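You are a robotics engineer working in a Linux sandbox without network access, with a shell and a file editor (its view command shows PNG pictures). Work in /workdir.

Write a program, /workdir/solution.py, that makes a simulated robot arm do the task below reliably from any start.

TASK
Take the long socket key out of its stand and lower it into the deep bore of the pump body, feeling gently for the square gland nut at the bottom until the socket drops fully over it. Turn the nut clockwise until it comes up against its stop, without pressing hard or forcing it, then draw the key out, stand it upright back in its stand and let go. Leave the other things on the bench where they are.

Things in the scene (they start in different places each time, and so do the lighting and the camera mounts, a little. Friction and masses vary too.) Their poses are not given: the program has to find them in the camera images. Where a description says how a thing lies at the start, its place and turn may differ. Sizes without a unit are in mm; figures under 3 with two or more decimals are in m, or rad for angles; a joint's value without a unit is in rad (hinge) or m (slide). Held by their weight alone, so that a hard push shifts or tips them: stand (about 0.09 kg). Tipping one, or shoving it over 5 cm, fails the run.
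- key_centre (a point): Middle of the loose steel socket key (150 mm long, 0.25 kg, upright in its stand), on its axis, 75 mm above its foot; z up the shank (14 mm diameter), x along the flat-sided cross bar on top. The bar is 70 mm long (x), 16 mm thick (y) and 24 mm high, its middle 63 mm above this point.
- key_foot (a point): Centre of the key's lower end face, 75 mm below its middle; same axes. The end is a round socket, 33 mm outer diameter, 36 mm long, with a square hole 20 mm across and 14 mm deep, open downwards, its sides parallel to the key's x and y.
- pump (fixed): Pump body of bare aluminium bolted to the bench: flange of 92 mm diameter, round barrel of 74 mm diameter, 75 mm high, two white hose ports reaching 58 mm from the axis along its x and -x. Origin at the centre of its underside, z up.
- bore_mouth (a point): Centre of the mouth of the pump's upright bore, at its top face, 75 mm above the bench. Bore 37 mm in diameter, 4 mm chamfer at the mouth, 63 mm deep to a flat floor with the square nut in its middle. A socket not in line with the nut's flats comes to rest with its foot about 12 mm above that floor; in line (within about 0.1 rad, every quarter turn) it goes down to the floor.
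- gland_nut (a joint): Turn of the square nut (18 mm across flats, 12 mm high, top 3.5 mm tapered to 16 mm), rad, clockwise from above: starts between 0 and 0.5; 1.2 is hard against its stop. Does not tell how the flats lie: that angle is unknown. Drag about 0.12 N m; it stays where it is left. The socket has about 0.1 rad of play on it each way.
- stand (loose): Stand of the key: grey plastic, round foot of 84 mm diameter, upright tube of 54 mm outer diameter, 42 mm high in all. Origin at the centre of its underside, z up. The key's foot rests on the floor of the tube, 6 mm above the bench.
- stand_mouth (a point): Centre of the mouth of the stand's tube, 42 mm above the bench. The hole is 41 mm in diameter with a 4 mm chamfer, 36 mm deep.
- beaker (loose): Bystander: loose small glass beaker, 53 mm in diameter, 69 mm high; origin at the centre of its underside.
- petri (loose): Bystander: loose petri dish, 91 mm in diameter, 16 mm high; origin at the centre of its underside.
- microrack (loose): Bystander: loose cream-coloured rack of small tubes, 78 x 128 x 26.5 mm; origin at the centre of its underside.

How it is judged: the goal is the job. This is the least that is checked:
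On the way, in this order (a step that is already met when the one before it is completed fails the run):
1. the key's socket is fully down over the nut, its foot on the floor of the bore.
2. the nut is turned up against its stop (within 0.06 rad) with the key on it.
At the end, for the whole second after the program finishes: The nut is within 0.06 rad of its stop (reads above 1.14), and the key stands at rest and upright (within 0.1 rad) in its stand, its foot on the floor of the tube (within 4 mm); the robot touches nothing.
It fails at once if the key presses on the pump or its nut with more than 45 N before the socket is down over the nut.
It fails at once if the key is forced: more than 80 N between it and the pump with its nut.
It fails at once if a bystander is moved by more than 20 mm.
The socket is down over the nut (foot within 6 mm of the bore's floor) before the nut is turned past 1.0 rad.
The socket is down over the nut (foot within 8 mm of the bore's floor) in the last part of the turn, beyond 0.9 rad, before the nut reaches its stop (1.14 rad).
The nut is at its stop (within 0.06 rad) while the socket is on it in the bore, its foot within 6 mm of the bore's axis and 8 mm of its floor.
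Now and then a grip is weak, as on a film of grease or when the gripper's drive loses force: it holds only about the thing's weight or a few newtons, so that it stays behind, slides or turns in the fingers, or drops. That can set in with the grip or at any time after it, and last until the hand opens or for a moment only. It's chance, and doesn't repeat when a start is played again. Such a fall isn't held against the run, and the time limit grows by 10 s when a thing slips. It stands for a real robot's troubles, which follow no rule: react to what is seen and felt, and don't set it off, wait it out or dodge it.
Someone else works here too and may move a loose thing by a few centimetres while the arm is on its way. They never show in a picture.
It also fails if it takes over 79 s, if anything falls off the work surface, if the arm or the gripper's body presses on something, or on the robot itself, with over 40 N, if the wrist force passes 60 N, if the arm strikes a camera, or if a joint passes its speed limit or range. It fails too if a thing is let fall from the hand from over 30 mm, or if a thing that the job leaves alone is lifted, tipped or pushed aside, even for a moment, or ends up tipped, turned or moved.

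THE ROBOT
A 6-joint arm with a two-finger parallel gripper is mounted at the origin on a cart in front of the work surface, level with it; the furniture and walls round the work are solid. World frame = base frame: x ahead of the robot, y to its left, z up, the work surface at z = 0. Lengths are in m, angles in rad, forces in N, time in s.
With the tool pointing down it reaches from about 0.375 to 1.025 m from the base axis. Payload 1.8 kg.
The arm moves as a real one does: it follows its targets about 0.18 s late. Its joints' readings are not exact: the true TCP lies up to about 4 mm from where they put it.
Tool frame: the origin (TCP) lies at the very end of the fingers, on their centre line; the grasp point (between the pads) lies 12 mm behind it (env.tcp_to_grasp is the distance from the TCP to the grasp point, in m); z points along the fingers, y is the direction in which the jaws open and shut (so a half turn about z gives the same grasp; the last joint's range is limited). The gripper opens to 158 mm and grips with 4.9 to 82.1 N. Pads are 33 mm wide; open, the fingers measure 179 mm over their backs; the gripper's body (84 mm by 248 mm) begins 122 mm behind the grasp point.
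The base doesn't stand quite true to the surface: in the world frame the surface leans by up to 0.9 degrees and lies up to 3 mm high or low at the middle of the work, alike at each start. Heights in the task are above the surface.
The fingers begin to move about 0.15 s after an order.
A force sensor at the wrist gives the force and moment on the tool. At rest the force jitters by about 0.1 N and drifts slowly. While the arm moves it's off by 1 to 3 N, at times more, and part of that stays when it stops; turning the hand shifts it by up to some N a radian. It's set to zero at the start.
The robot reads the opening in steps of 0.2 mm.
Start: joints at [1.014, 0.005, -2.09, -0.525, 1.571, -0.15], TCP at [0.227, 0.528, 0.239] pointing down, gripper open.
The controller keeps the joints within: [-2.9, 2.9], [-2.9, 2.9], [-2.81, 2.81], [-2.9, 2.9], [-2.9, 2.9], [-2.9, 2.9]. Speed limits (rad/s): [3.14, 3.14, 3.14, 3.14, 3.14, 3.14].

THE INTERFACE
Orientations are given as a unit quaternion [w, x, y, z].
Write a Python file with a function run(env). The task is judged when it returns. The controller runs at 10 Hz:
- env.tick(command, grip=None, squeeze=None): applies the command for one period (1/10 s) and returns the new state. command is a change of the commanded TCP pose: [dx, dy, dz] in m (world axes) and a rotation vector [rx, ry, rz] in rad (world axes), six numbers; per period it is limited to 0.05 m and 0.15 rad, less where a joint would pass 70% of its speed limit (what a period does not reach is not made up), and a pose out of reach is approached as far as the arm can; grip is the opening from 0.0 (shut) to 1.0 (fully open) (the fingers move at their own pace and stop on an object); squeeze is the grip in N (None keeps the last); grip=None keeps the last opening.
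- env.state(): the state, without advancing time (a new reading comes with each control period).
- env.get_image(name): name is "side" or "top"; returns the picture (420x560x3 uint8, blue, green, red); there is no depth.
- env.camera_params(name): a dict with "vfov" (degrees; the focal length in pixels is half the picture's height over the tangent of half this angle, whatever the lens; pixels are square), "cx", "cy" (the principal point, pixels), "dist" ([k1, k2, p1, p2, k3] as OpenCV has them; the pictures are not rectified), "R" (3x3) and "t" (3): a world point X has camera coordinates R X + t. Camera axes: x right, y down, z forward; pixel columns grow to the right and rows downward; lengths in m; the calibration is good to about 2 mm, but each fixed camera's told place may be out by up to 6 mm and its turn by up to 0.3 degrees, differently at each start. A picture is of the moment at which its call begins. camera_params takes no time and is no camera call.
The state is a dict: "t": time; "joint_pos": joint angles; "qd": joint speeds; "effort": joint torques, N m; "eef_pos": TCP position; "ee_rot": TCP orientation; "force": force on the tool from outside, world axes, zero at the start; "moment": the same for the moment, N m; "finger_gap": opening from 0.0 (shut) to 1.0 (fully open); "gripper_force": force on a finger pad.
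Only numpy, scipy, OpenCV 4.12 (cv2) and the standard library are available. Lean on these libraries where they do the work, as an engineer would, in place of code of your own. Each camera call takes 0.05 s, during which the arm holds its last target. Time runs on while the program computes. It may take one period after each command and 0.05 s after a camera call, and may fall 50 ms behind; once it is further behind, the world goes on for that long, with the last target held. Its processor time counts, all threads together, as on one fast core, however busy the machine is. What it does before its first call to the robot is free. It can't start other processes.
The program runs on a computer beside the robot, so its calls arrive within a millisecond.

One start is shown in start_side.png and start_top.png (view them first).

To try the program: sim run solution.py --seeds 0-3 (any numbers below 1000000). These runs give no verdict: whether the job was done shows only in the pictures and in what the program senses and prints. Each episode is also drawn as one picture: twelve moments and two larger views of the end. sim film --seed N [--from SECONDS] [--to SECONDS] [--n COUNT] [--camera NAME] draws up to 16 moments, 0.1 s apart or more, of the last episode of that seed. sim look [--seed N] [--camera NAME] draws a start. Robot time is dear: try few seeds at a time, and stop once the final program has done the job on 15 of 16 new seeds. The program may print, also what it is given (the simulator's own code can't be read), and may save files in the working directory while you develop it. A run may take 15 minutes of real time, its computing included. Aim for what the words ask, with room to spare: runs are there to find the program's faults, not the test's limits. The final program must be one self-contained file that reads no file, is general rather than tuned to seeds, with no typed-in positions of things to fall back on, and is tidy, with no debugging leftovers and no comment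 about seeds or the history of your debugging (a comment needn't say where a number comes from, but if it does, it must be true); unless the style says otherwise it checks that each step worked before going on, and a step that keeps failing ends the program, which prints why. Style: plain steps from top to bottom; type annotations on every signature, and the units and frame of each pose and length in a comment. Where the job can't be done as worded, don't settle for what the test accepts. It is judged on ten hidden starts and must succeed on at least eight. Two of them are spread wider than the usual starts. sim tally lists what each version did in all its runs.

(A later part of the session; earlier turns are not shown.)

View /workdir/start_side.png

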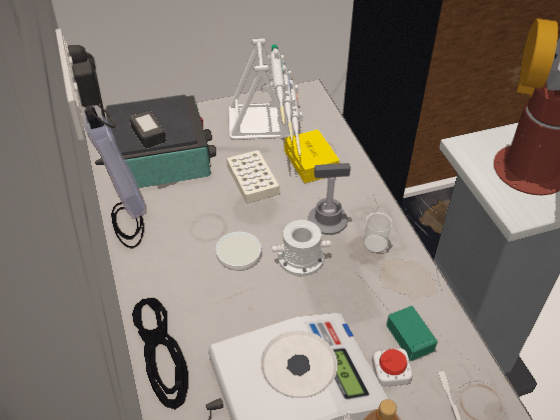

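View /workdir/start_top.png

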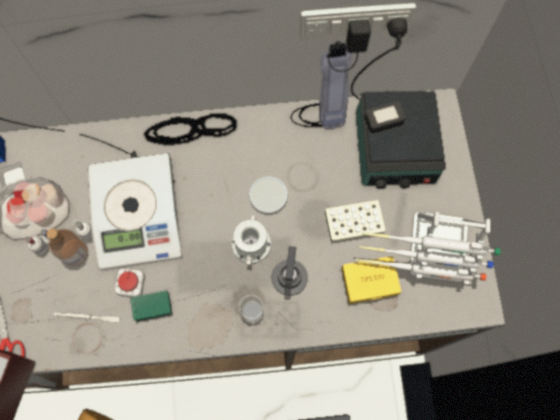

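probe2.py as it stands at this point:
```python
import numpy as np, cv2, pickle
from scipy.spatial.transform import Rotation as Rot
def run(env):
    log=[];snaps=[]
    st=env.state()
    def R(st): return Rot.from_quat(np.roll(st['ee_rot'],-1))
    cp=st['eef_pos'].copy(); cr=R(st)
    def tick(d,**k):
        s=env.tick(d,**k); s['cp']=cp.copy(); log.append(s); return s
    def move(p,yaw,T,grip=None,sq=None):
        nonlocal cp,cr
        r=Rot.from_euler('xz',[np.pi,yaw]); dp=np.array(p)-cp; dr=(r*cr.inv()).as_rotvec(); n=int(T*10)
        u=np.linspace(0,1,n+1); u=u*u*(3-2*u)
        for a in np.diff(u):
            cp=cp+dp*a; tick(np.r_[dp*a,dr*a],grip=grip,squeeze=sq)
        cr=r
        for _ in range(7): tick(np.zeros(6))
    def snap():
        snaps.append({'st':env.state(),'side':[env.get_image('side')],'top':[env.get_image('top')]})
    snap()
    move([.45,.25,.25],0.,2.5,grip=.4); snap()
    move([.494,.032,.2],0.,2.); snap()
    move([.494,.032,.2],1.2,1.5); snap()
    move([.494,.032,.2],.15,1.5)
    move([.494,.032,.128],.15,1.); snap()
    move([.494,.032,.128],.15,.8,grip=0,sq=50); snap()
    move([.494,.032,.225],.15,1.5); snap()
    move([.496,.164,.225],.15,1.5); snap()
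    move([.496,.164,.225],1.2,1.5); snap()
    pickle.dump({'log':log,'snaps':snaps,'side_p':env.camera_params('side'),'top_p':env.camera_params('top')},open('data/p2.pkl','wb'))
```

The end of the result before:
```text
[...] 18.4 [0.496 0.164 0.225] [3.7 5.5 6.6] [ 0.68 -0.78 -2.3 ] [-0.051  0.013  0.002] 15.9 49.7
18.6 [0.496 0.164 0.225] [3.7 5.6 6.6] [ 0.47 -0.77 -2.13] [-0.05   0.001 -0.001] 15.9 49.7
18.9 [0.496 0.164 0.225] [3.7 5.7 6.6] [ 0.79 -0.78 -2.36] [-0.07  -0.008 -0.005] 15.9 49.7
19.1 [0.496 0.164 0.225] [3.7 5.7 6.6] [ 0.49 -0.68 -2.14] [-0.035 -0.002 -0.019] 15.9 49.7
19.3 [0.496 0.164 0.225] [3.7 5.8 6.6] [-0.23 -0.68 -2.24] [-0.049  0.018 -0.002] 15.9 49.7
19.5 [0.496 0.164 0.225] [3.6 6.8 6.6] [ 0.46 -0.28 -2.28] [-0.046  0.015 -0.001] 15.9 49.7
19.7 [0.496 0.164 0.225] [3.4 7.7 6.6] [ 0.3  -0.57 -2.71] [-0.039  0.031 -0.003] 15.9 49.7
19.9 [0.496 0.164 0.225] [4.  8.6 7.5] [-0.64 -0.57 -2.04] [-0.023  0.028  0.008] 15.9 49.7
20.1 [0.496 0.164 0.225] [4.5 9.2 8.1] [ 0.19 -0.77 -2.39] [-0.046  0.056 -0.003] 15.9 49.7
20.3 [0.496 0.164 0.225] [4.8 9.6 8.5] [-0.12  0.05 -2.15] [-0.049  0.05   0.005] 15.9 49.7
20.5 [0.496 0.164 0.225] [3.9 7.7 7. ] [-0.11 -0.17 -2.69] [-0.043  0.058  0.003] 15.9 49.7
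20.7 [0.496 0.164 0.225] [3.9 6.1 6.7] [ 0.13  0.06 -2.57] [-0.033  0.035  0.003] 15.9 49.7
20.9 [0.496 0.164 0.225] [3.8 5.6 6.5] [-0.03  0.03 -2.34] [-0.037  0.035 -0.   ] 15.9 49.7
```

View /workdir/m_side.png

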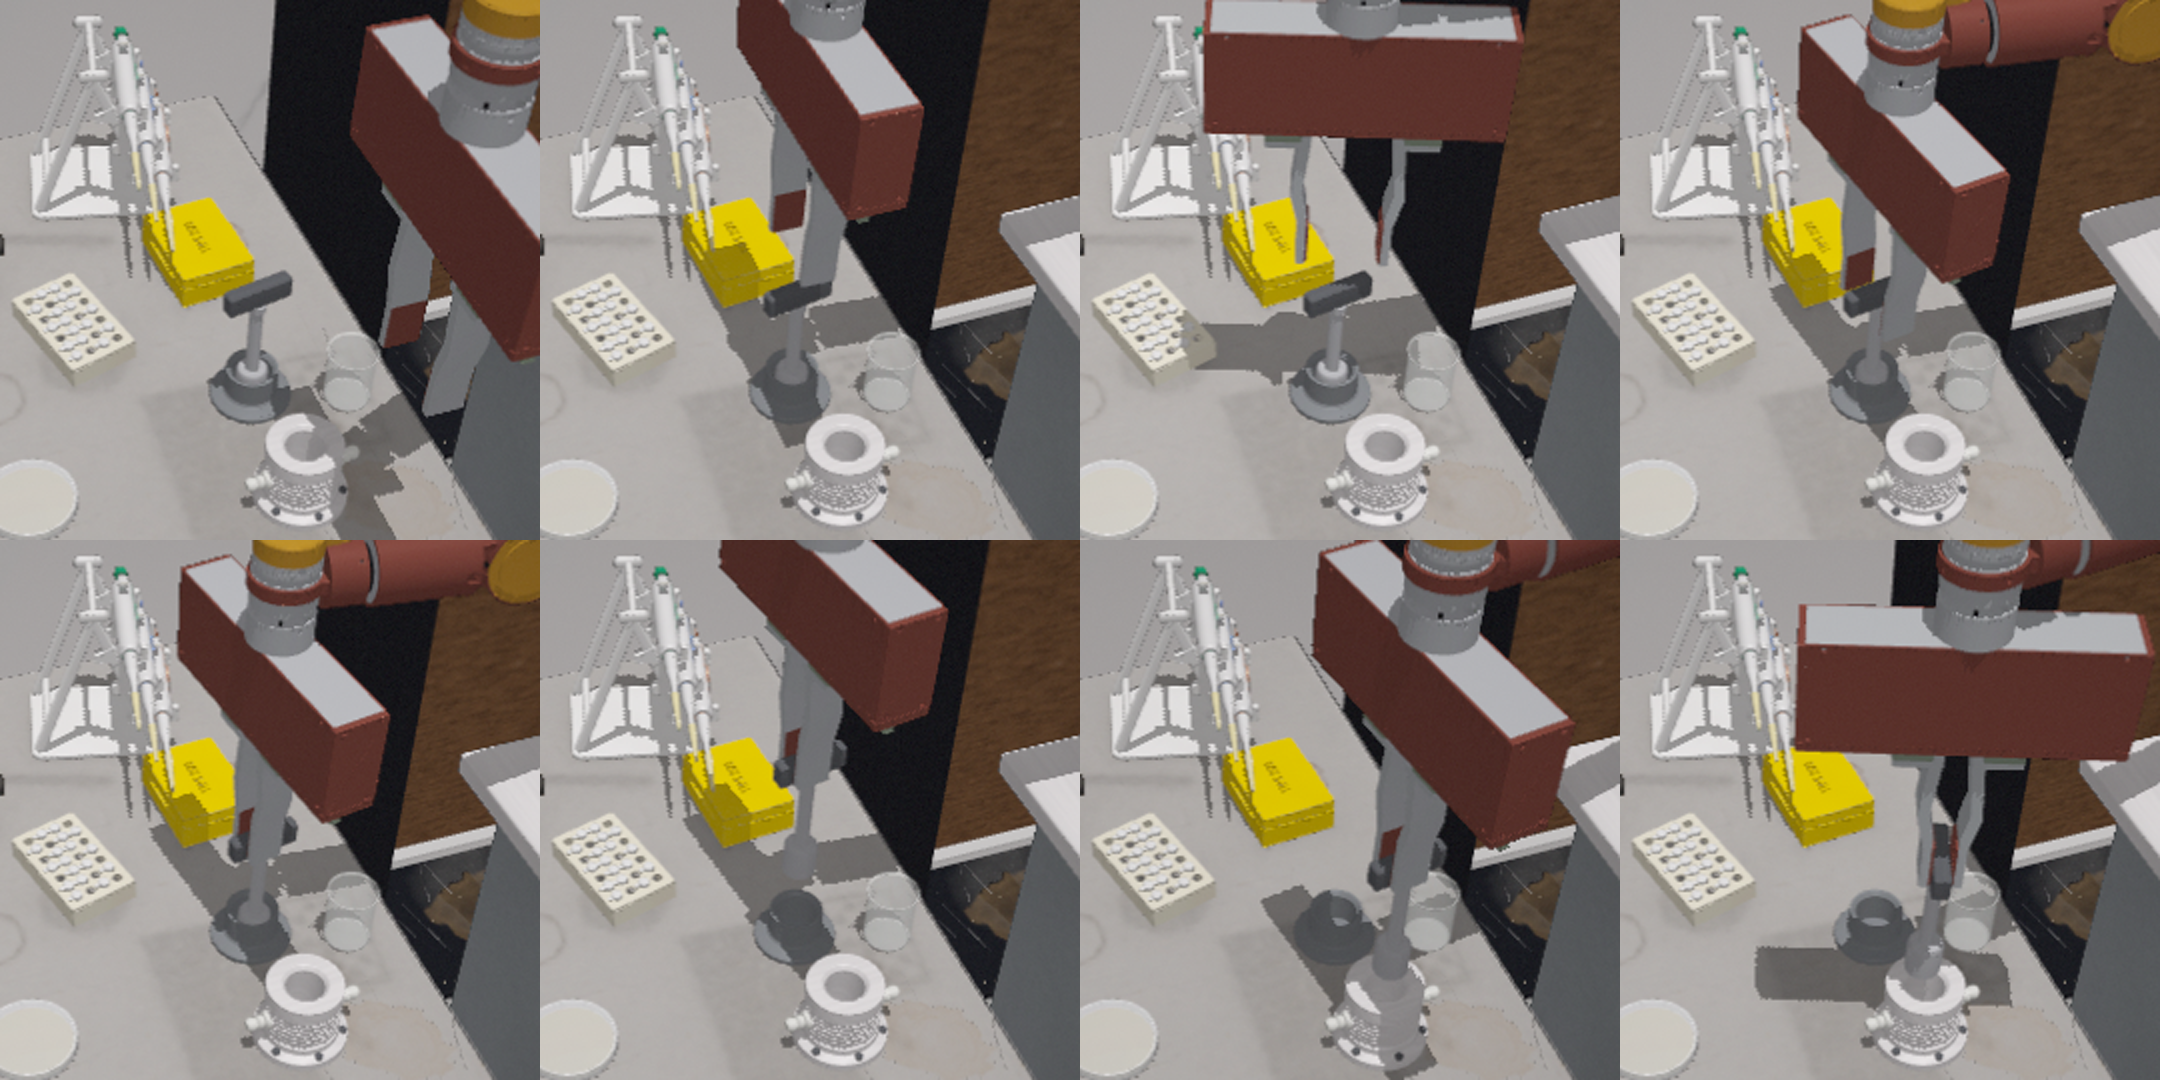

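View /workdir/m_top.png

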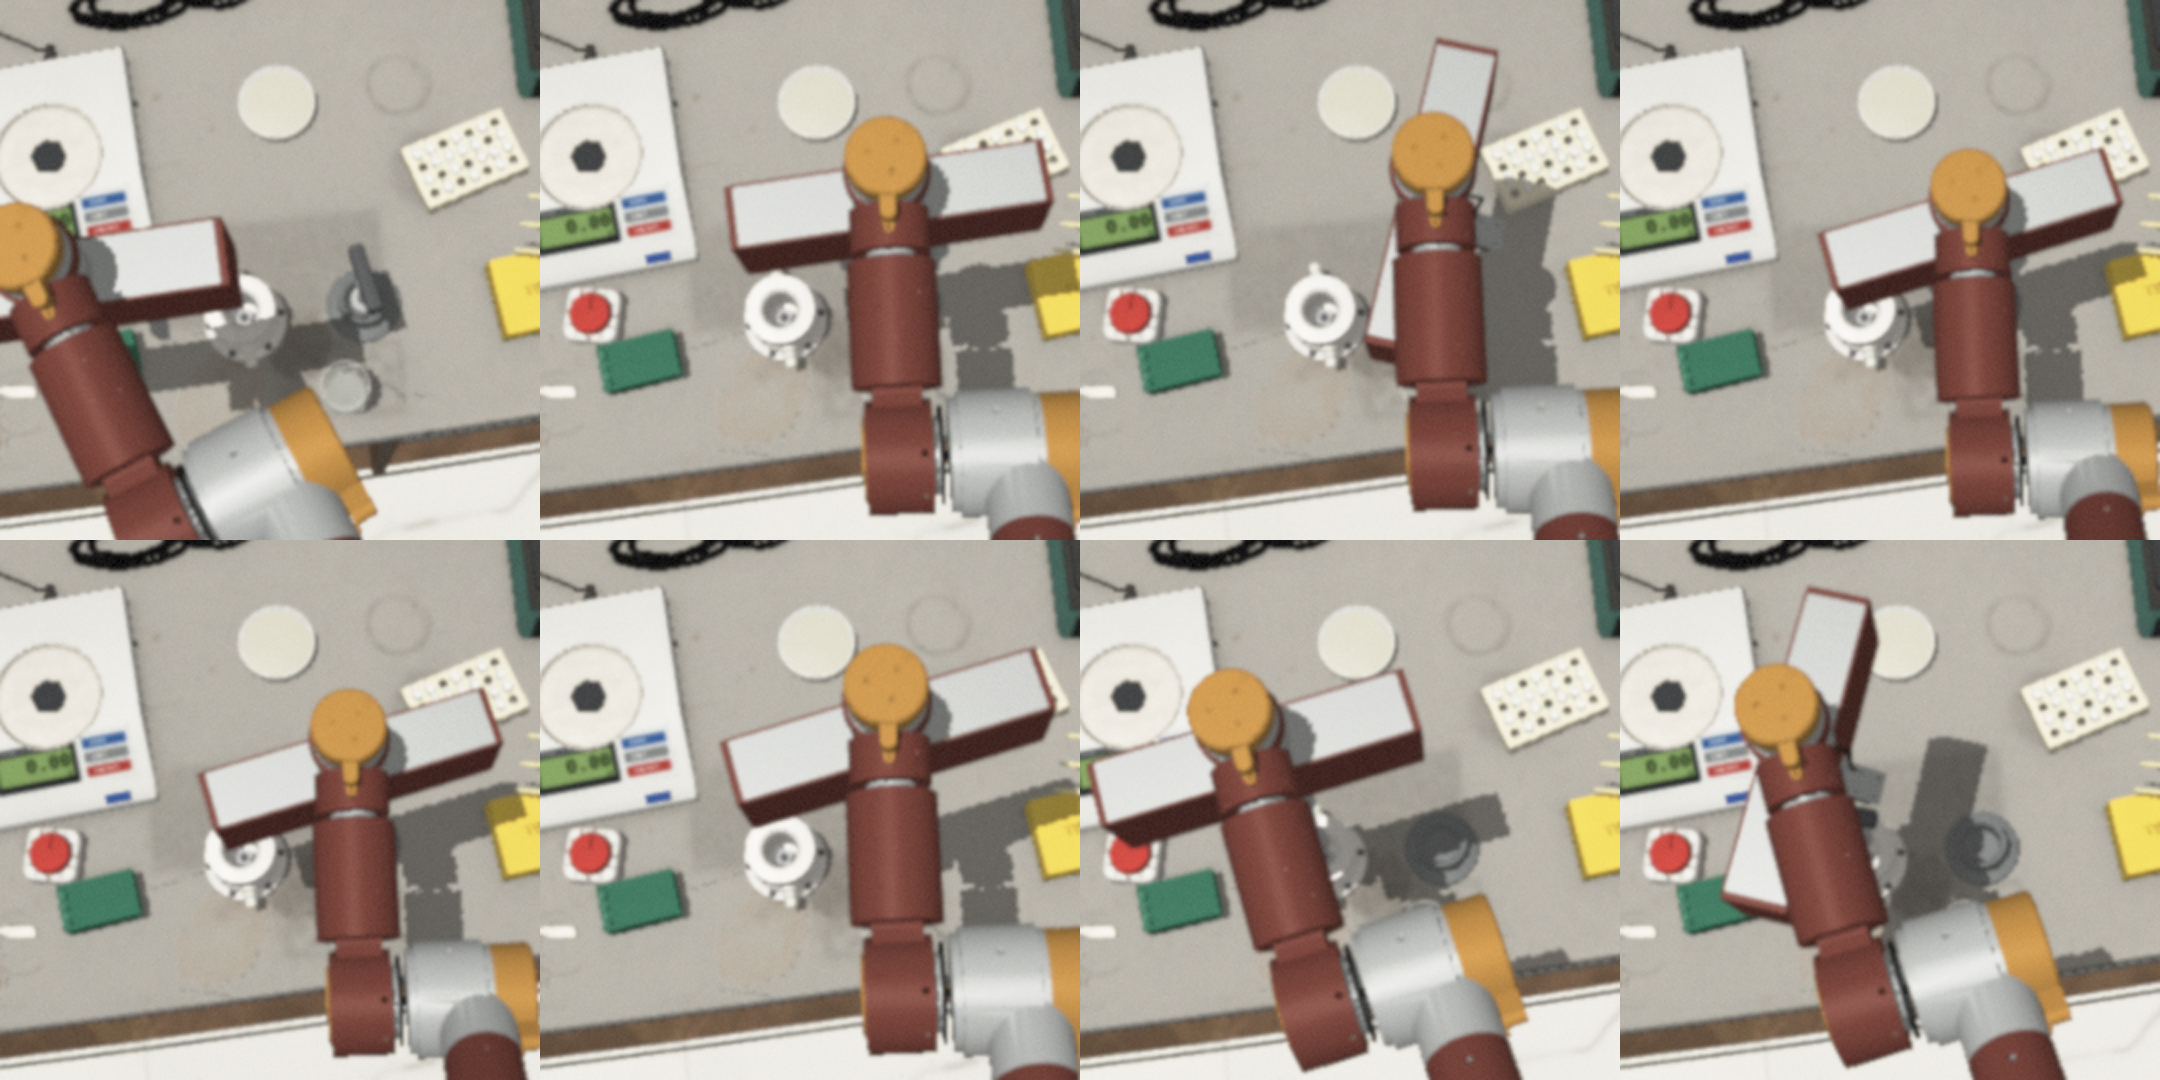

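```bash
cd /workdir; cat > part_vision.py <<'E'
from __future__ import annotations

from dataclasses import dataclass, replace
from typing import Any, Callable, NamedTuple, Sequence

import cv2
import numpy as np
from scipy.optimize import least_squares, minimize
from scipy.spatial.transform import Rotation

Array = np.ndarray
X, Y, Z = np.eye(3)


# ---------------------------------------------------------------- poses and shapes

def pose_at(place: Array, yaw: float = 0.0) -> Array:
    """Upright pose at `place` (m), turned `yaw` (rad) anticlockwise about z."""
    return moved(np.eye(4), np.r_[place, 0.0, 0.0, yaw])


def moved(pose: Array, step: Array) -> Array:
    """`pose` shifted by step[:3] (m) and turned about its own origin by step[3:] (rad), parent axes."""
    result = pose.copy()
    result[:3, :3] = Rotation.from_rotvec(step[3:]).as_matrix() @ pose[:3, :3]
    result[:3, 3] += step[:3]
    return result


def step_between(start: Array, goal: Array) -> Array:
    """The step (m, rad; parent axes) for which moved(start, step) is `goal`."""
    turn = Rotation.from_matrix(goal[:3, :3] @ start[:3, :3].T)
    return np.r_[goal[:3, 3] - start[:3, 3], turn.as_rotvec()]


def yaw_of(pose: Array) -> float:
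    """Heading of the pose's x axis (rad, parent frame)."""
    return float(np.arctan2(pose[1, 0], pose[0, 0]))


class Prism(NamedTuple):
    """Convex upright prism in a thing's own frame (m); one without height is only a ring."""
    corners: Array
    bottom: float
    top: float
    drawn: bool = True  # False: it hides edges but shows none itself


def cylinder(radius: float, bottom: float, top: float) -> Prism:
    angles = np.linspace(0.0, 2 * np.pi, max(16, int(radius * 1200)), endpoint=False)
    return Prism(radius * np.c_[np.cos(angles), np.sin(angles)], bottom, top)


def box(length: float, width: float, bottom: float, top: float, drawn: bool = True) -> Prism:
    return Prism(np.array([[1, 1], [-1, 1], [-1, -1], [1, -1]]) * [length / 2, width / 2], bottom, top, drawn)


Shape = Sequence[Prism]
Placed = tuple[Shape, Array]  # a shape and its world pose

# Each in its own frame (m): pump and stand from the centre of the underside, key from its foot.
PUMP = (cylinder(0.046, 0.0, 0.008), cylinder(0.037, 0.008, 0.075), cylinder(0.0185, 0.071, 0.071))
STAND = (cylinder(0.042, 0.0, 0.006), cylinder(0.027, 0.006, 0.042), cylinder(0.0205, 0.038, 0.038))
KEY = (cylinder(0.0165, 0.0, 0.035), cylinder(0.007, 0.035, 0.126), box(0.070, 0.016, 0.126, 0.150))
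GRIPPER_BODY = box(0.084, 0.248, 0.1335, 0.228)  # hand frame


# ---------------------------------------------------------------- seeing

@dataclass(frozen=True)
class Camera:
    """A world point p (m) has the camera coordinates rotation @ (p - eye)."""
    rotation: Array
    eye: Array          # m, world
    focal: float        # pixels
    centre: Array       # pixels
    lens: Array         # OpenCV's k1, k2, p1, p2, k3

    @staticmethod
    def from_params(params: dict[str, Any], rows: int) -> Camera:
        rotation = np.asarray(params["R"])
        return Camera(rotation, -rotation.T @ params["t"], rows / 2 / np.tan(np.radians(params["vfov"]) / 2),
                      np.array([params["cx"], params["cy"]]), np.asarray(params["dist"]))

    def pixels(self, points: Array) -> Array:
        """Pixels of world points (m); cv2.projectPoints is too slow for the wide searches."""
        local = (points - self.eye.astype(points.dtype)) @ self.rotation.T.astype(points.dtype)
        u, v = local[..., 0] / local[..., 2], local[..., 1] / local[..., 2]
        k1, k2, p1, p2, k3 = self.lens.tolist()
        r2 = u * u + v * v
        radial = 1 + r2 * (k1 + r2 * (k2 + r2 * k3))
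        bent = np.stack([u * (radial + 2 * p1 * v + 2 * p2 * u) + p2 * r2,
                         v * (radial + 2 * p1 * v + 2 * p2 * u) + p1 * r2], axis=-1)
        return (bent * float(self.focal) + self.centre.astype(points.dtype)).astype(points.dtype)

    def corrected(self, step: Array) -> Camera:
        """This camera shifted by step[:3] (m) and turned by step[3:] (rad), world axes."""
        return replace(self, eye=self.eye + step[:3],
                       rotation=self.rotation @ Rotation.from_rotvec(-step[3:]).as_matrix())


class View(NamedTuple):
    camera: Camera
    edges: Array  # per pixel, see edge_field


def edge_field(picture: Array) -> Array:
    """Colour structure tensor (xx, xy, yy) over the local contrast, so that edges in shadow count too."""
    light = cv2.GaussianBlur(np.log(picture.astype(np.float32) + 30.0), (0, 0), 0.6)
    gx, gy = (cv2.Scharr(light, -1, dx, 1 - dx, scale=1 / 32) for dx in (1, 0))
    mean = np.full((1, 3), 1 / 3, np.float32)
    xx, xy, yy = (cv2.transform(product, mean) for product in (gx * gx, gx * gy, gy * gy))
    contrast = cv2.GaussianBlur(np.sqrt(xx + yy), (0, 0), 2.0) + 0.015
    return cv2.merge([part / contrast ** 2 for part in (xx, xy, yy)])


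def prism_edges(prism: Prism, eye: Array) -> tuple[Array, Array]:
    """Points (m) and directions along the edges that face `eye` (m), all in the prism's frame."""
    here, ahead = prism.corners, np.roll(prism.corners, -1, axis=0)
    along, sight = ahead - here, eye[:2] - here
    facing = sight[:, 0] * along[:, 1] > sight[:, 1] * along[:, 0]
    beside = np.roll(facing, 1)
    lines = [(here, prism.top, ahead, prism.top, facing | (eye[2] > prism.top))]
    if prism.top > prism.bottom:
        lines.append((here, prism.bottom, ahead, prism.bottom, facing | (eye[2] < prism.bottom)))
        lines.append((here, prism.bottom, here, prism.top, facing | beside if len(here) == 4 else facing ^ beside))
    starts = np.vstack([np.insert(a[seen], 2, za, axis=1) for a, za, _, _, seen in lines])
    spans = np.vstack([np.insert(b[seen], 2, zb, axis=1) for _, _, b, zb, seen in lines]) - starts
    lengths = np.linalg.norm(spans, axis=1)
    counts = np.maximum(1, np.round(lengths / 0.005)).astype(int)
    shares = np.concatenate([(np.arange(count) + 0.5) / count for count in counts])
    line = np.repeat(np.arange(len(counts)), counts)
    return starts[line] + shares[:, None] * spans[line], (spans / lengths[:, None])[line]


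def hidden(points: Array, eye: Array, thing: Placed) -> Array:
    """Which world points (m) the thing hides from `eye` (m, world)."""
    shape, pose = thing
    start = (points - pose[:3, 3]) @ pose[:3, :3]
    ray = (eye - points) @ pose[:3, :3]
    ray /= np.linalg.norm(ray, axis=1, keepdims=True)
    result = np.zeros(len(points), bool)
    for prism in (p for p in shape if p.top > p.bottom):
        along = np.roll(prism.corners, -1, axis=0) - prism.corners
        normals = np.vstack([np.c_[along[:, 1], -along[:, 0], np.zeros(len(along))], Z, -Z])
        limits = np.r_[(normals[:-2, :2] * prism.corners).sum(axis=1), prism.top, -prism.bottom]
        rate = ray @ normals.T + 1e-12
        crossing = (limits - start @ normals.T) / rate
        enters = np.where(rate < 0, crossing, 0.0).max(axis=1)
        leaves = np.where(rate > 0, crossing, np.inf).min(axis=1)
        result |= leaves > np.maximum(enters + 0.001, 0.007)
    return result


class Outline:
    """The edges that a thing shows in one view, ready to be tried at poses near its own."""

    def __init__(self, view: View, thing: Placed, others: Sequence[Placed] = ()) -> None:
        shape, pose = thing
        eye = view.camera.eye
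        parts = [prism_edges(p, (eye - pose[:3, 3]) @ pose[:3, :3]) for p in shape if p.drawn]
        local, directions = (np.vstack(part) for part in zip(*parts))
        points = local @ pose[:3, :3].T + pose[:3, 3]
        seen = ~np.any([hidden(points, eye, other) for other in (thing, *others)], axis=0)
        tangent = view.camera.pixels(points + 0.001 * directions @ pose[:3, :3].T) - view.camera.pixels(points)
        length = np.linalg.norm(tangent, axis=1)
        tx, ty = (tangent / length[:, None])[seen].T
        self.view = view
        self.local = local[seen]  # m, the thing's frame
        self.weights = (length[seen] / max(length[seen].sum(), 0.25 * length.sum())).astype(np.float32)
        self.across = np.c_[ty * ty, -2 * tx * ty, tx * tx].astype(np.float32)

    def match(self, pose: Array, shifts: Array = np.zeros((1, 3))) -> Array:
        """How well the picture's edges lie on the outline at `pose` plus each of `shifts` (m, world)."""
        if len(self.local) == 0:
            return np.zeros(len(shifts))
        points = (self.local @ pose[:3, :3].T + pose[:3, 3]).astype(np.float32)
        pixels = self.view.camera.pixels(points + shifts[:, None].astype(np.float32))
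        tensor = cv2.remap(self.view.edges, pixels, None, cv2.INTER_CUBIC if len(shifts) == 1 else cv2.INTER_LINEAR)
        across = np.einsum("spc,pc->sp", tensor, self.across)
        along = tensor[..., 0] + tensor[..., 2] - across
        return (np.sqrt(np.maximum(across, 0)) - np.sqrt(np.maximum(along, 0))) @ self.weights


class Fit(NamedTuple):
    pose: Array   # world
    score: float  # about 0 by chance, about 1 for a clean match


def grid(first: Array, second: Array, reach: float, pitch: float) -> Array:
    """Shifts (m) on a square grid along two unit vectors, `reach` (m) each way."""
    steps = np.arange(-round(reach / pitch), round(reach / pitch) + 1) * pitch
    return (steps[:, None, None] * first + steps[None, :, None] * second).reshape(-1, 3)


def search(views: Sequence[View], shape: Shape, poses: Sequence[Array], shifts: Array,
           others: Sequence[Placed] = ()) -> Fit:
    """The best match among all world `poses`, each tried at all `shifts` (m, world)."""
    fits = []
    for pose in poses:
        scores = np.mean([Outline(view, (shape, pose), others).match(pose, shifts) for view in views], axis=0)
        fits.append(Fit(moved(pose, np.r_[shifts[scores.argmax()], 0, 0, 0]), float(scores.max())))
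    return max(fits, key=lambda fit: fit.score)


def refine(views: Sequence[View], shape: Shape, pose: Array, slides: Sequence[Array],
           turns: Sequence[Array] = (), others: Sequence[Placed] = ()) -> Fit:
    """The best match near `pose`, which may slide along and turn about the given world unit vectors."""
    outlines = [Outline(view, (shape, pose), others) for view in views]
    basis = np.array([np.r_[0.001 * v, 0, 0, 0] for v in slides] + [np.r_[0, 0, 0, 0.02 * v] for v in turns])

    def mismatch(amounts: Array) -> float:
        trial = moved(pose, amounts @ basis)
        return -float(np.mean([outline.match(trial) for outline in outlines]))

    simplex = np.vstack([np.zeros(len(basis)), np.eye(len(basis))])
    best = minimize(mismatch, simplex[0], method="Nelder-Mead",
                    options={"initial_simplex": simplex, "xatol": 0.1, "fatol": 0.002, "maxfev": 120})
    return Fit(moved(pose, best.x @ basis), -float(best.fun))
E
cat > t1.py <<'E'
from part_vision import *
import pickle,time
np.set_printoptions(precision=4,suppress=True,linewidth=200)
def hand(st):
    T=np.eye(4); T[:3,:3]=Rotation.from_quat(np.roll(st['ee_rot'],-1)).as_matrix()@np.diag([1,-1,-1]); T[:3,3]=st['eef_pos']; return T
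def draw(im,view,things,c,others=(),S=5,W=60):
    uv=view.camera.pixels(c); x0,y0=int(uv[0])-W,int(uv[1])-W
    big=cv2.resize(cv2.copyMakeBorder(im,200,200,200,200,0)[y0+200:y0+200+2*W,x0+200:x0+200+2*W],None,fx=S,fy=S,interpolation=cv2.INTER_CUBIC)
    for th in things:
        o=Outline(view,th,[t for t in things if t is not th]+list(others))
        for p in view.camera.pixels(o.local@th[1][:3,:3].T+th[1][:3,3]): cv2.circle(big,tuple(np.round((p-[x0,y0]+.5)*S-.5).astype(int).tolist()),1,(0,255,0),-1)
    return big
if __name__=='__main__':
  d=pickle.load(open('data/p2.pkl','rb'))
  cams={n:Camera.from_params(d[n+'_p'],420) for n in ('side','top')}
  T=[]
  V=[{n:View(cams[n],edge_field(s[n][0])) for n in cams} for s in d['snaps']]
  for L,Wd,b,top in [(.084,.248,.1335,t) for t in np.arange(.21,.25,.004)]:
    sc=[];sh=[]
    for s,v in list(zip(d['snaps'],V))[1:]:
      for n in cams:
        c=cams[n]; H=hand(s['st']); shp=[box(L,Wd,b,top)]
        f=search([v[n]],shp,[H],grid(c.rotation[0],c.rotation[1],.02,.002)); f=refine([v[n]],shp,f.pose,c.rotation[:2]); sc.append(f.score); sh.append(c.rotation[:2]@(f.pose-H)[:3,3]*1e3)
    print(top,np.mean(sc[::2]),np.mean(sc[1::2]),np.mean(sh[::2],0),np.std(sh[::2],0),np.mean(sh[1::2],0),np.std(sh[1::2],0))
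E
python3 t1.py
```

```text
0.21 0.5572037249803543 0.4344751052558422 [ 14.742  -16.8741] [6.4989 2.7633] [ -5.1852 -11.611 ] [7.0145 3.4318]
0.214 0.5184745155274868 0.43247806280851364 [ 14.4954 -12.2359] [ 6.8212 10.3162] [ -7.2761 -13.1499] [7.7342 5.4928]
0.218 0.515064362436533 0.4348001480102539 [ 14.3715 -12.1666] [ 6.8924 11.5272] [ -6.202  -12.0018] [9.5069 4.9053]
0.222 0.5273200795054436 0.45944252610206604 [12.9997 -7.4201] [ 8.8964 15.8229] [ -9.3005 -13.3399] [9.8174 5.4376]
0.226 0.6651649288833141 0.49180059880018234 [ 14.8823 -15.9142] [6.7317 4.6981] [-12.2534 -15.4349] [8.3277 6.5549]
0.23 0.8971056714653969 0.48239993304014206 [ 14.726 -17.234] [6.6807 2.8069] [-12.195  -13.0901] [ 7.4433 10.3485]
0.234 0.7786877900362015 0.46391892805695534 [ 14.2167 -15.8586] [6.6482 2.5471] [-10.8882 -12.5702] [ 8.3044 10.5536]
0.23800000000000002 0.5978506430983543 0.4987950772047043 [ 13.5678 -13.2115] [6.4342 1.6079] [ -8.8662 -15.7595] [6.0449 7.9417]
0.24200000000000002 0.5777618885040283 0.5019428506493568 [13.2654 -8.2134] [5.9415 2.4992] [ -8.3789 -17.9992] [5.8955 6.6101]
0.24600000000000002 0.5312944501638412 0.4811822585761547 [13.2911 -6.225 ] [5.5663 4.5344] [ -6.9993 -17.7098] [5.6001 6.798 ]
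0.25 0.5306416638195515 0.42985203117132187 [13.6782 -6.9532] [5.9117 7.3897] [ -7.3342 -16.4923] [5.6264 6.9168]
```

```bash
cd /workdir; cat > t2.py <<'E'
from t1 import *
d=pickle.load(open('data/p2.pkl','rb'))
cams={n:Camera.from_params(d[n+'_p'],420) for n in ('side','top')}
T=[]
for n in cams:
  for s in [d['snaps'][i] for i in (2,3,7)]:
    v=View(cams[n],edge_field(s[n][0])); H=hand(s['st']); print(H[:3,2],H[:3,3],s['st']['joint_pos'])
    T.append(draw(s[n][0],v,[([box(.084,.248,.1335,.23)],H)],H[:3,3]+[0,0,.15],S=3,W=110))
cv2.imwrite('z.png',np.vstack([np.hstack(T[:3]),np.hstack(T[3:])]))
E
python3 t2.py
```

View /workdir/z.png

```text
[-0.0157  0.0024  0.9999] [0.4977 0.0379 0.2066] [-0.0971 -0.1315 -2.3149 -0.6284  1.5699 -0.0973]
[-0.0082 -0.0136  0.9999] [0.4977 0.0378 0.2065] [-0.1068 -0.1298 -2.3085 -0.6147  1.5852 -1.3068]
[-0.0158  0.0004  0.9999] [0.4997 0.1696 0.2316] [ 0.1648 -0.1006 -2.2178 -0.562   1.5678  0.015 ]
[-0.0157  0.0024  0.9999] [0.4977 0.0379 0.2066] [-0.0971 -0.1315 -2.3149 -0.6284  1.5699 -0.0973]
[-0.0082 -0.0136  0.9999] [0.4977 0.0378 0.2065] [-0.1068 -0.1298 -2.3085 -0.6147  1.5852 -1.3068]
[-0.0158  0.0004  0.9999] [0.4997 0.1696 0.2316] [ 0.1648 -0.1006 -2.2178 -0.562   1.5678  0.015 ]
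```

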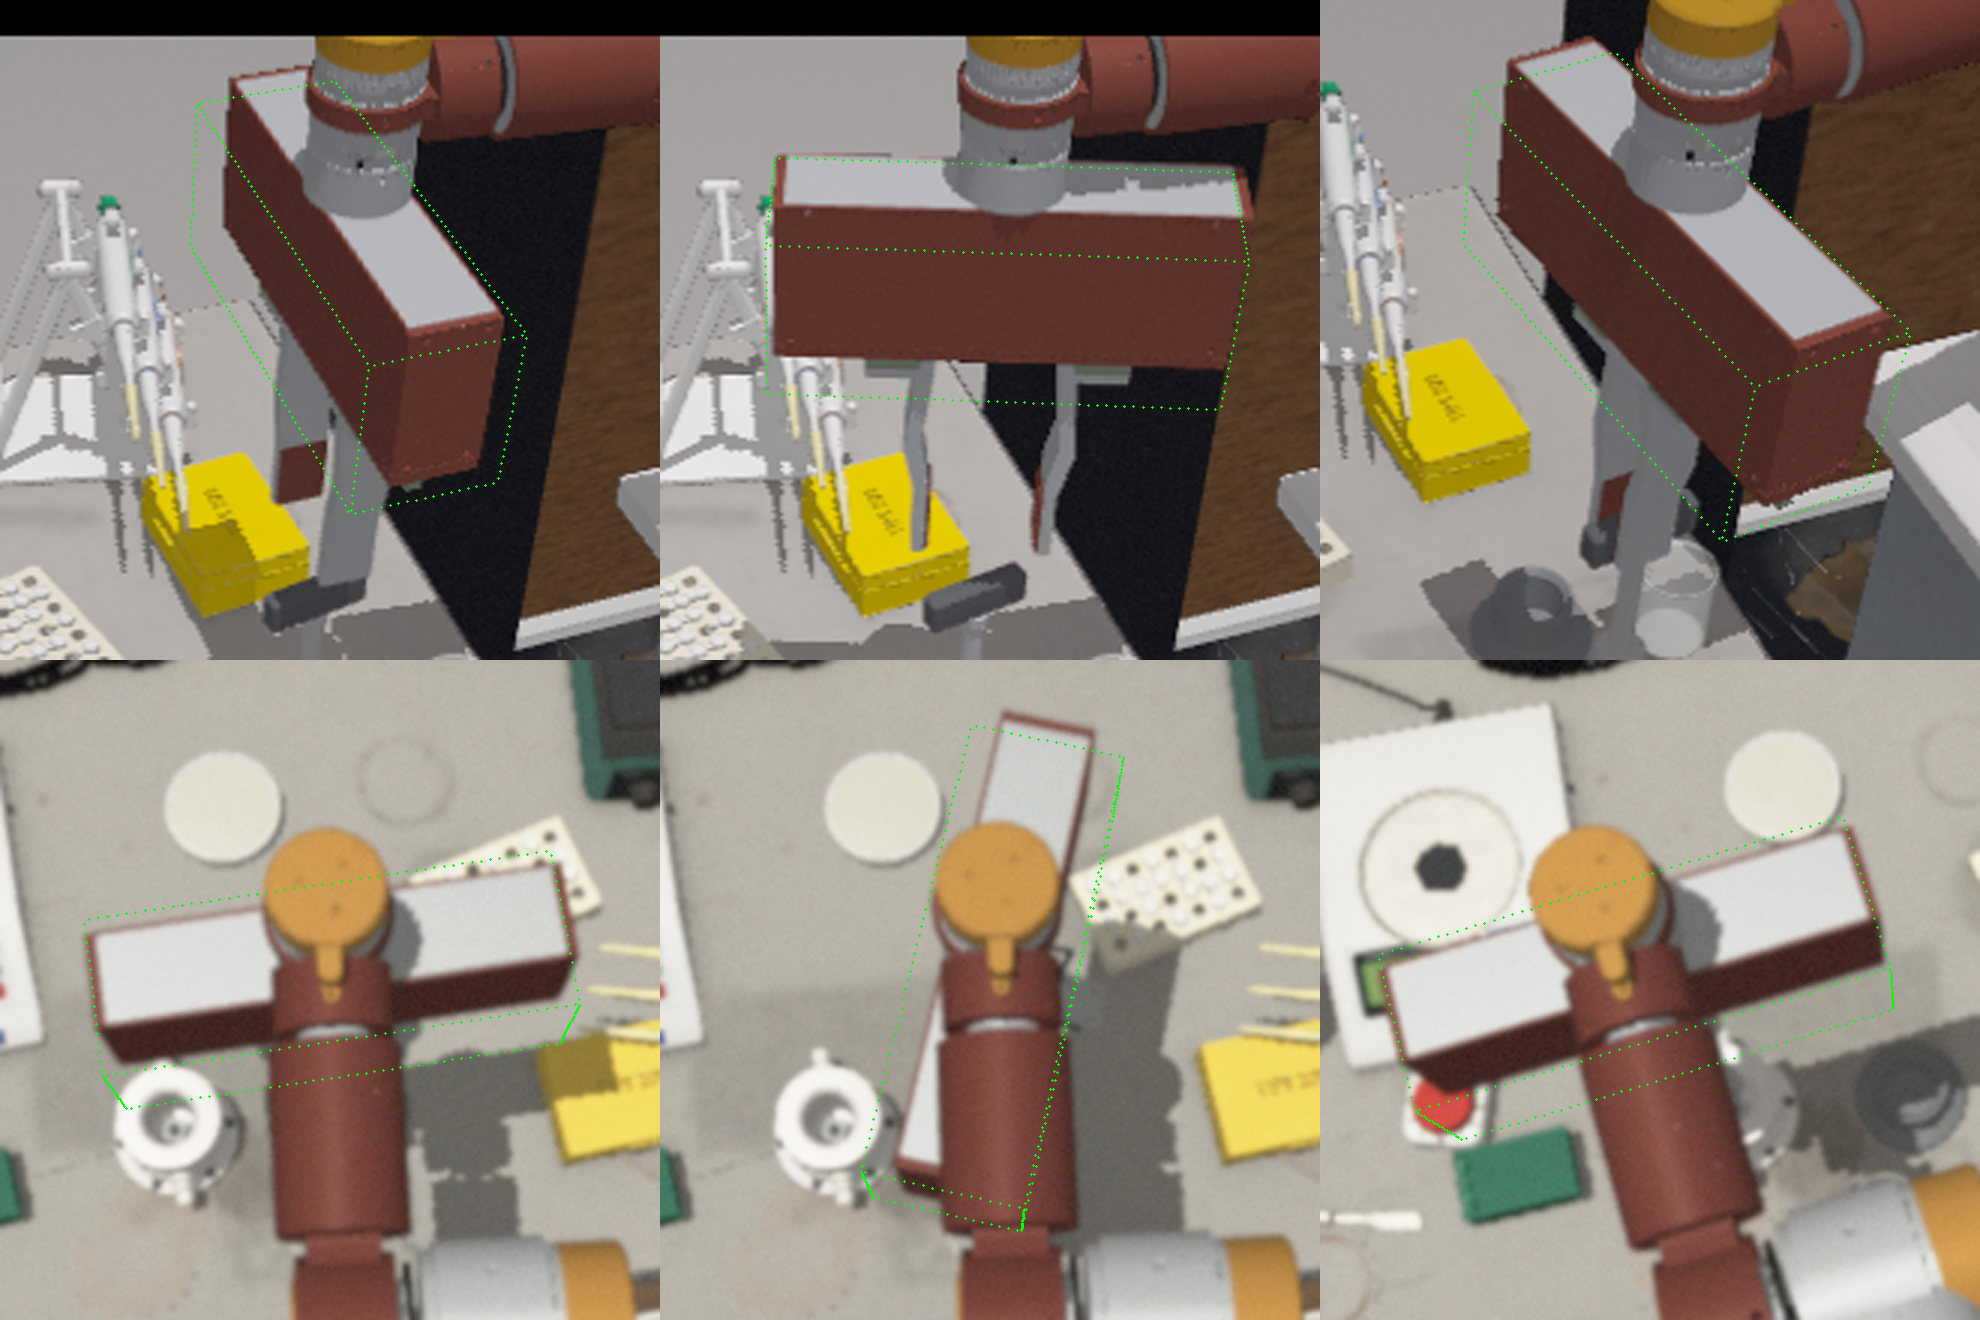

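```bash
cd /workdir; cat > t3.py <<'E'
from t1 import *
d=pickle.load(open('data/p2.pkl','rb'))
cams={n:Camera.from_params(d[n+'_p'],420) for n in ('side','top')}
V=[{n:View(cams[n],edge_field(s[n][0])) for n in cams} for s in d['snaps']]
def ev(L,Wd,b,top,pr=False):
    sc=[];sh=[]
    for s,v in list(zip(d['snaps'],V))[1:]:
      for n in cams:
        c=cams[n]; H=hand(s['st']); shp=[box(L,Wd,b,top)]
        f=search([v[n]],shp,[H],grid(c.rotation[0],c.rotation[1],.02,.002)); f=refine([v[n]],shp,f.pose,c.rotation[:2]); sc.append(f.score); sh.append(c.rotation[:2]@(f.pose-H)[:3,3]*1e3)
    print(L,Wd,b,top,np.round([np.mean(sc[::2]),np.mean(sc[1::2])],3),np.mean(sh[::2],0),np.std(sh[::2],0),np.mean(sh[1::2],0),np.std(sh[1::2],0))
    if pr: print(np.array(sh).reshape(-1,4).round(1))
for L in (.046,.048,.05,.052,.054): ev(L,.248,.1335,.231)
for W in (.24,.244,.246,.25,.252): ev(.05,W,.1335,.231)
for t in (.225,.228,.23,.232,.234): ev(.05,.248,.1335,t)
ev(.05,.248,.1335,.231,1)
E
python3 t3.py
```

```text
0.046 0.248 0.1335 0.231 [1.011 0.823] [  2.4243 -10.6576] [0.5992 0.6814] [ 1.1172 -8.5176] [1.6354 1.78  ]
0.048 0.248 0.1335 0.231 [1.142 0.884] [  3.8155 -10.1751] [0.5706 0.4647] [ 0.4725 -7.6565] [2.4782 0.853 ]
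0.05 0.248 0.1335 0.231 [1.231 0.845] [  4.0033 -10.5912] [0.6551 0.4226] [ 1.0848 -7.8583] [1.6867 0.948 ]
0.052 0.248 0.1335 0.231 [1.209 0.796] [  4.1328 -11.1184] [0.7412 0.5176] [ 0.997  -9.2576] [1.5193 1.8548]
0.054 0.248 0.1335 0.231 [1.078 0.766] [  4.3764 -11.6962] [0.9277 0.496 ] [ 0.6495 -9.5835] [2.1156 1.8257]
0.05 0.24 0.1335 0.231 [1.116 0.804] [ 4.1261 -9.4097] [3.3686 1.9826] [-0.42   -8.1449] [1.9978 0.6437]
0.05 0.244 0.1335 0.231 [1.181 0.816] [ 4.3053 -9.7165] [2.0976 0.9694] [-0.1178 -7.5592] [1.7275 0.8242]
0.05 0.246 0.1335 0.231 [1.202 0.842] [  4.2252 -10.0053] [1.3912 0.7821] [ 1.2274 -8.0114] [1.8129 0.9529]
0.05 0.25 0.1335 0.231 [1.27  0.826] [  3.8544 -11.0321] [0.2986 0.316 ] [-0.4743 -8.0494] [1.8469 0.612 ]
0.05 0.252 0.1335 0.231 [1.264 0.85 ] [  3.8493 -11.2285] [0.3298 0.3375] [-0.4718 -8.233 ] [1.662  0.5531]
0.05 0.248 0.1335 0.225 [0.874 0.895] [  4.4536 -15.1831] [0.6992 1.7429] [-1.5141 -8.5423] [1.0994 0.8231]
0.05 0.248 0.1335 0.228 [1.099 0.878] [  4.3924 -11.8071] [0.8517 0.6818] [-0.8428 -8.1403] [3.0169 0.8523]
0.05 0.248 0.1335 0.23 [1.214 0.86 ] [  4.2231 -10.8237] [0.7257 0.5906] [ 0.4881 -8.0139] [1.8814 0.944 ]
0.05 0.248 0.1335 0.232 [1.229 0.829] [  3.8616 -10.3614] [0.5671 0.4063] [ 1.1335 -7.7009] [1.6289 0.9519]
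0.05 0.248 0.1335 0.234 [1.142 0.791] [ 3.5881 -9.5097] [0.472  0.3857] [ 0.2167 -7.3583] [1.4917 1.2069]
0.05 0.248 0.1335 0.231 [1.231 0.845] [  4.0033 -10.5912] [0.6551 0.4226] [ 1.0848 -7.8583] [1.6867 0.948 ]
[[  5.1 -10.3  -1.5  -8.5]
 [  4.3 -10.1   2.7  -7.8]
 [  3.  -11.    0.9  -5.9]
 [  4.1 -10.3   2.5  -8.2]
 [  4.1 -10.3   2.4  -8.2]
 [  4.1 -11.1   2.8  -8.4]
 [  4.4 -10.5   0.4  -9. ]
 [  3.  -11.3  -1.5  -6.8]]
```

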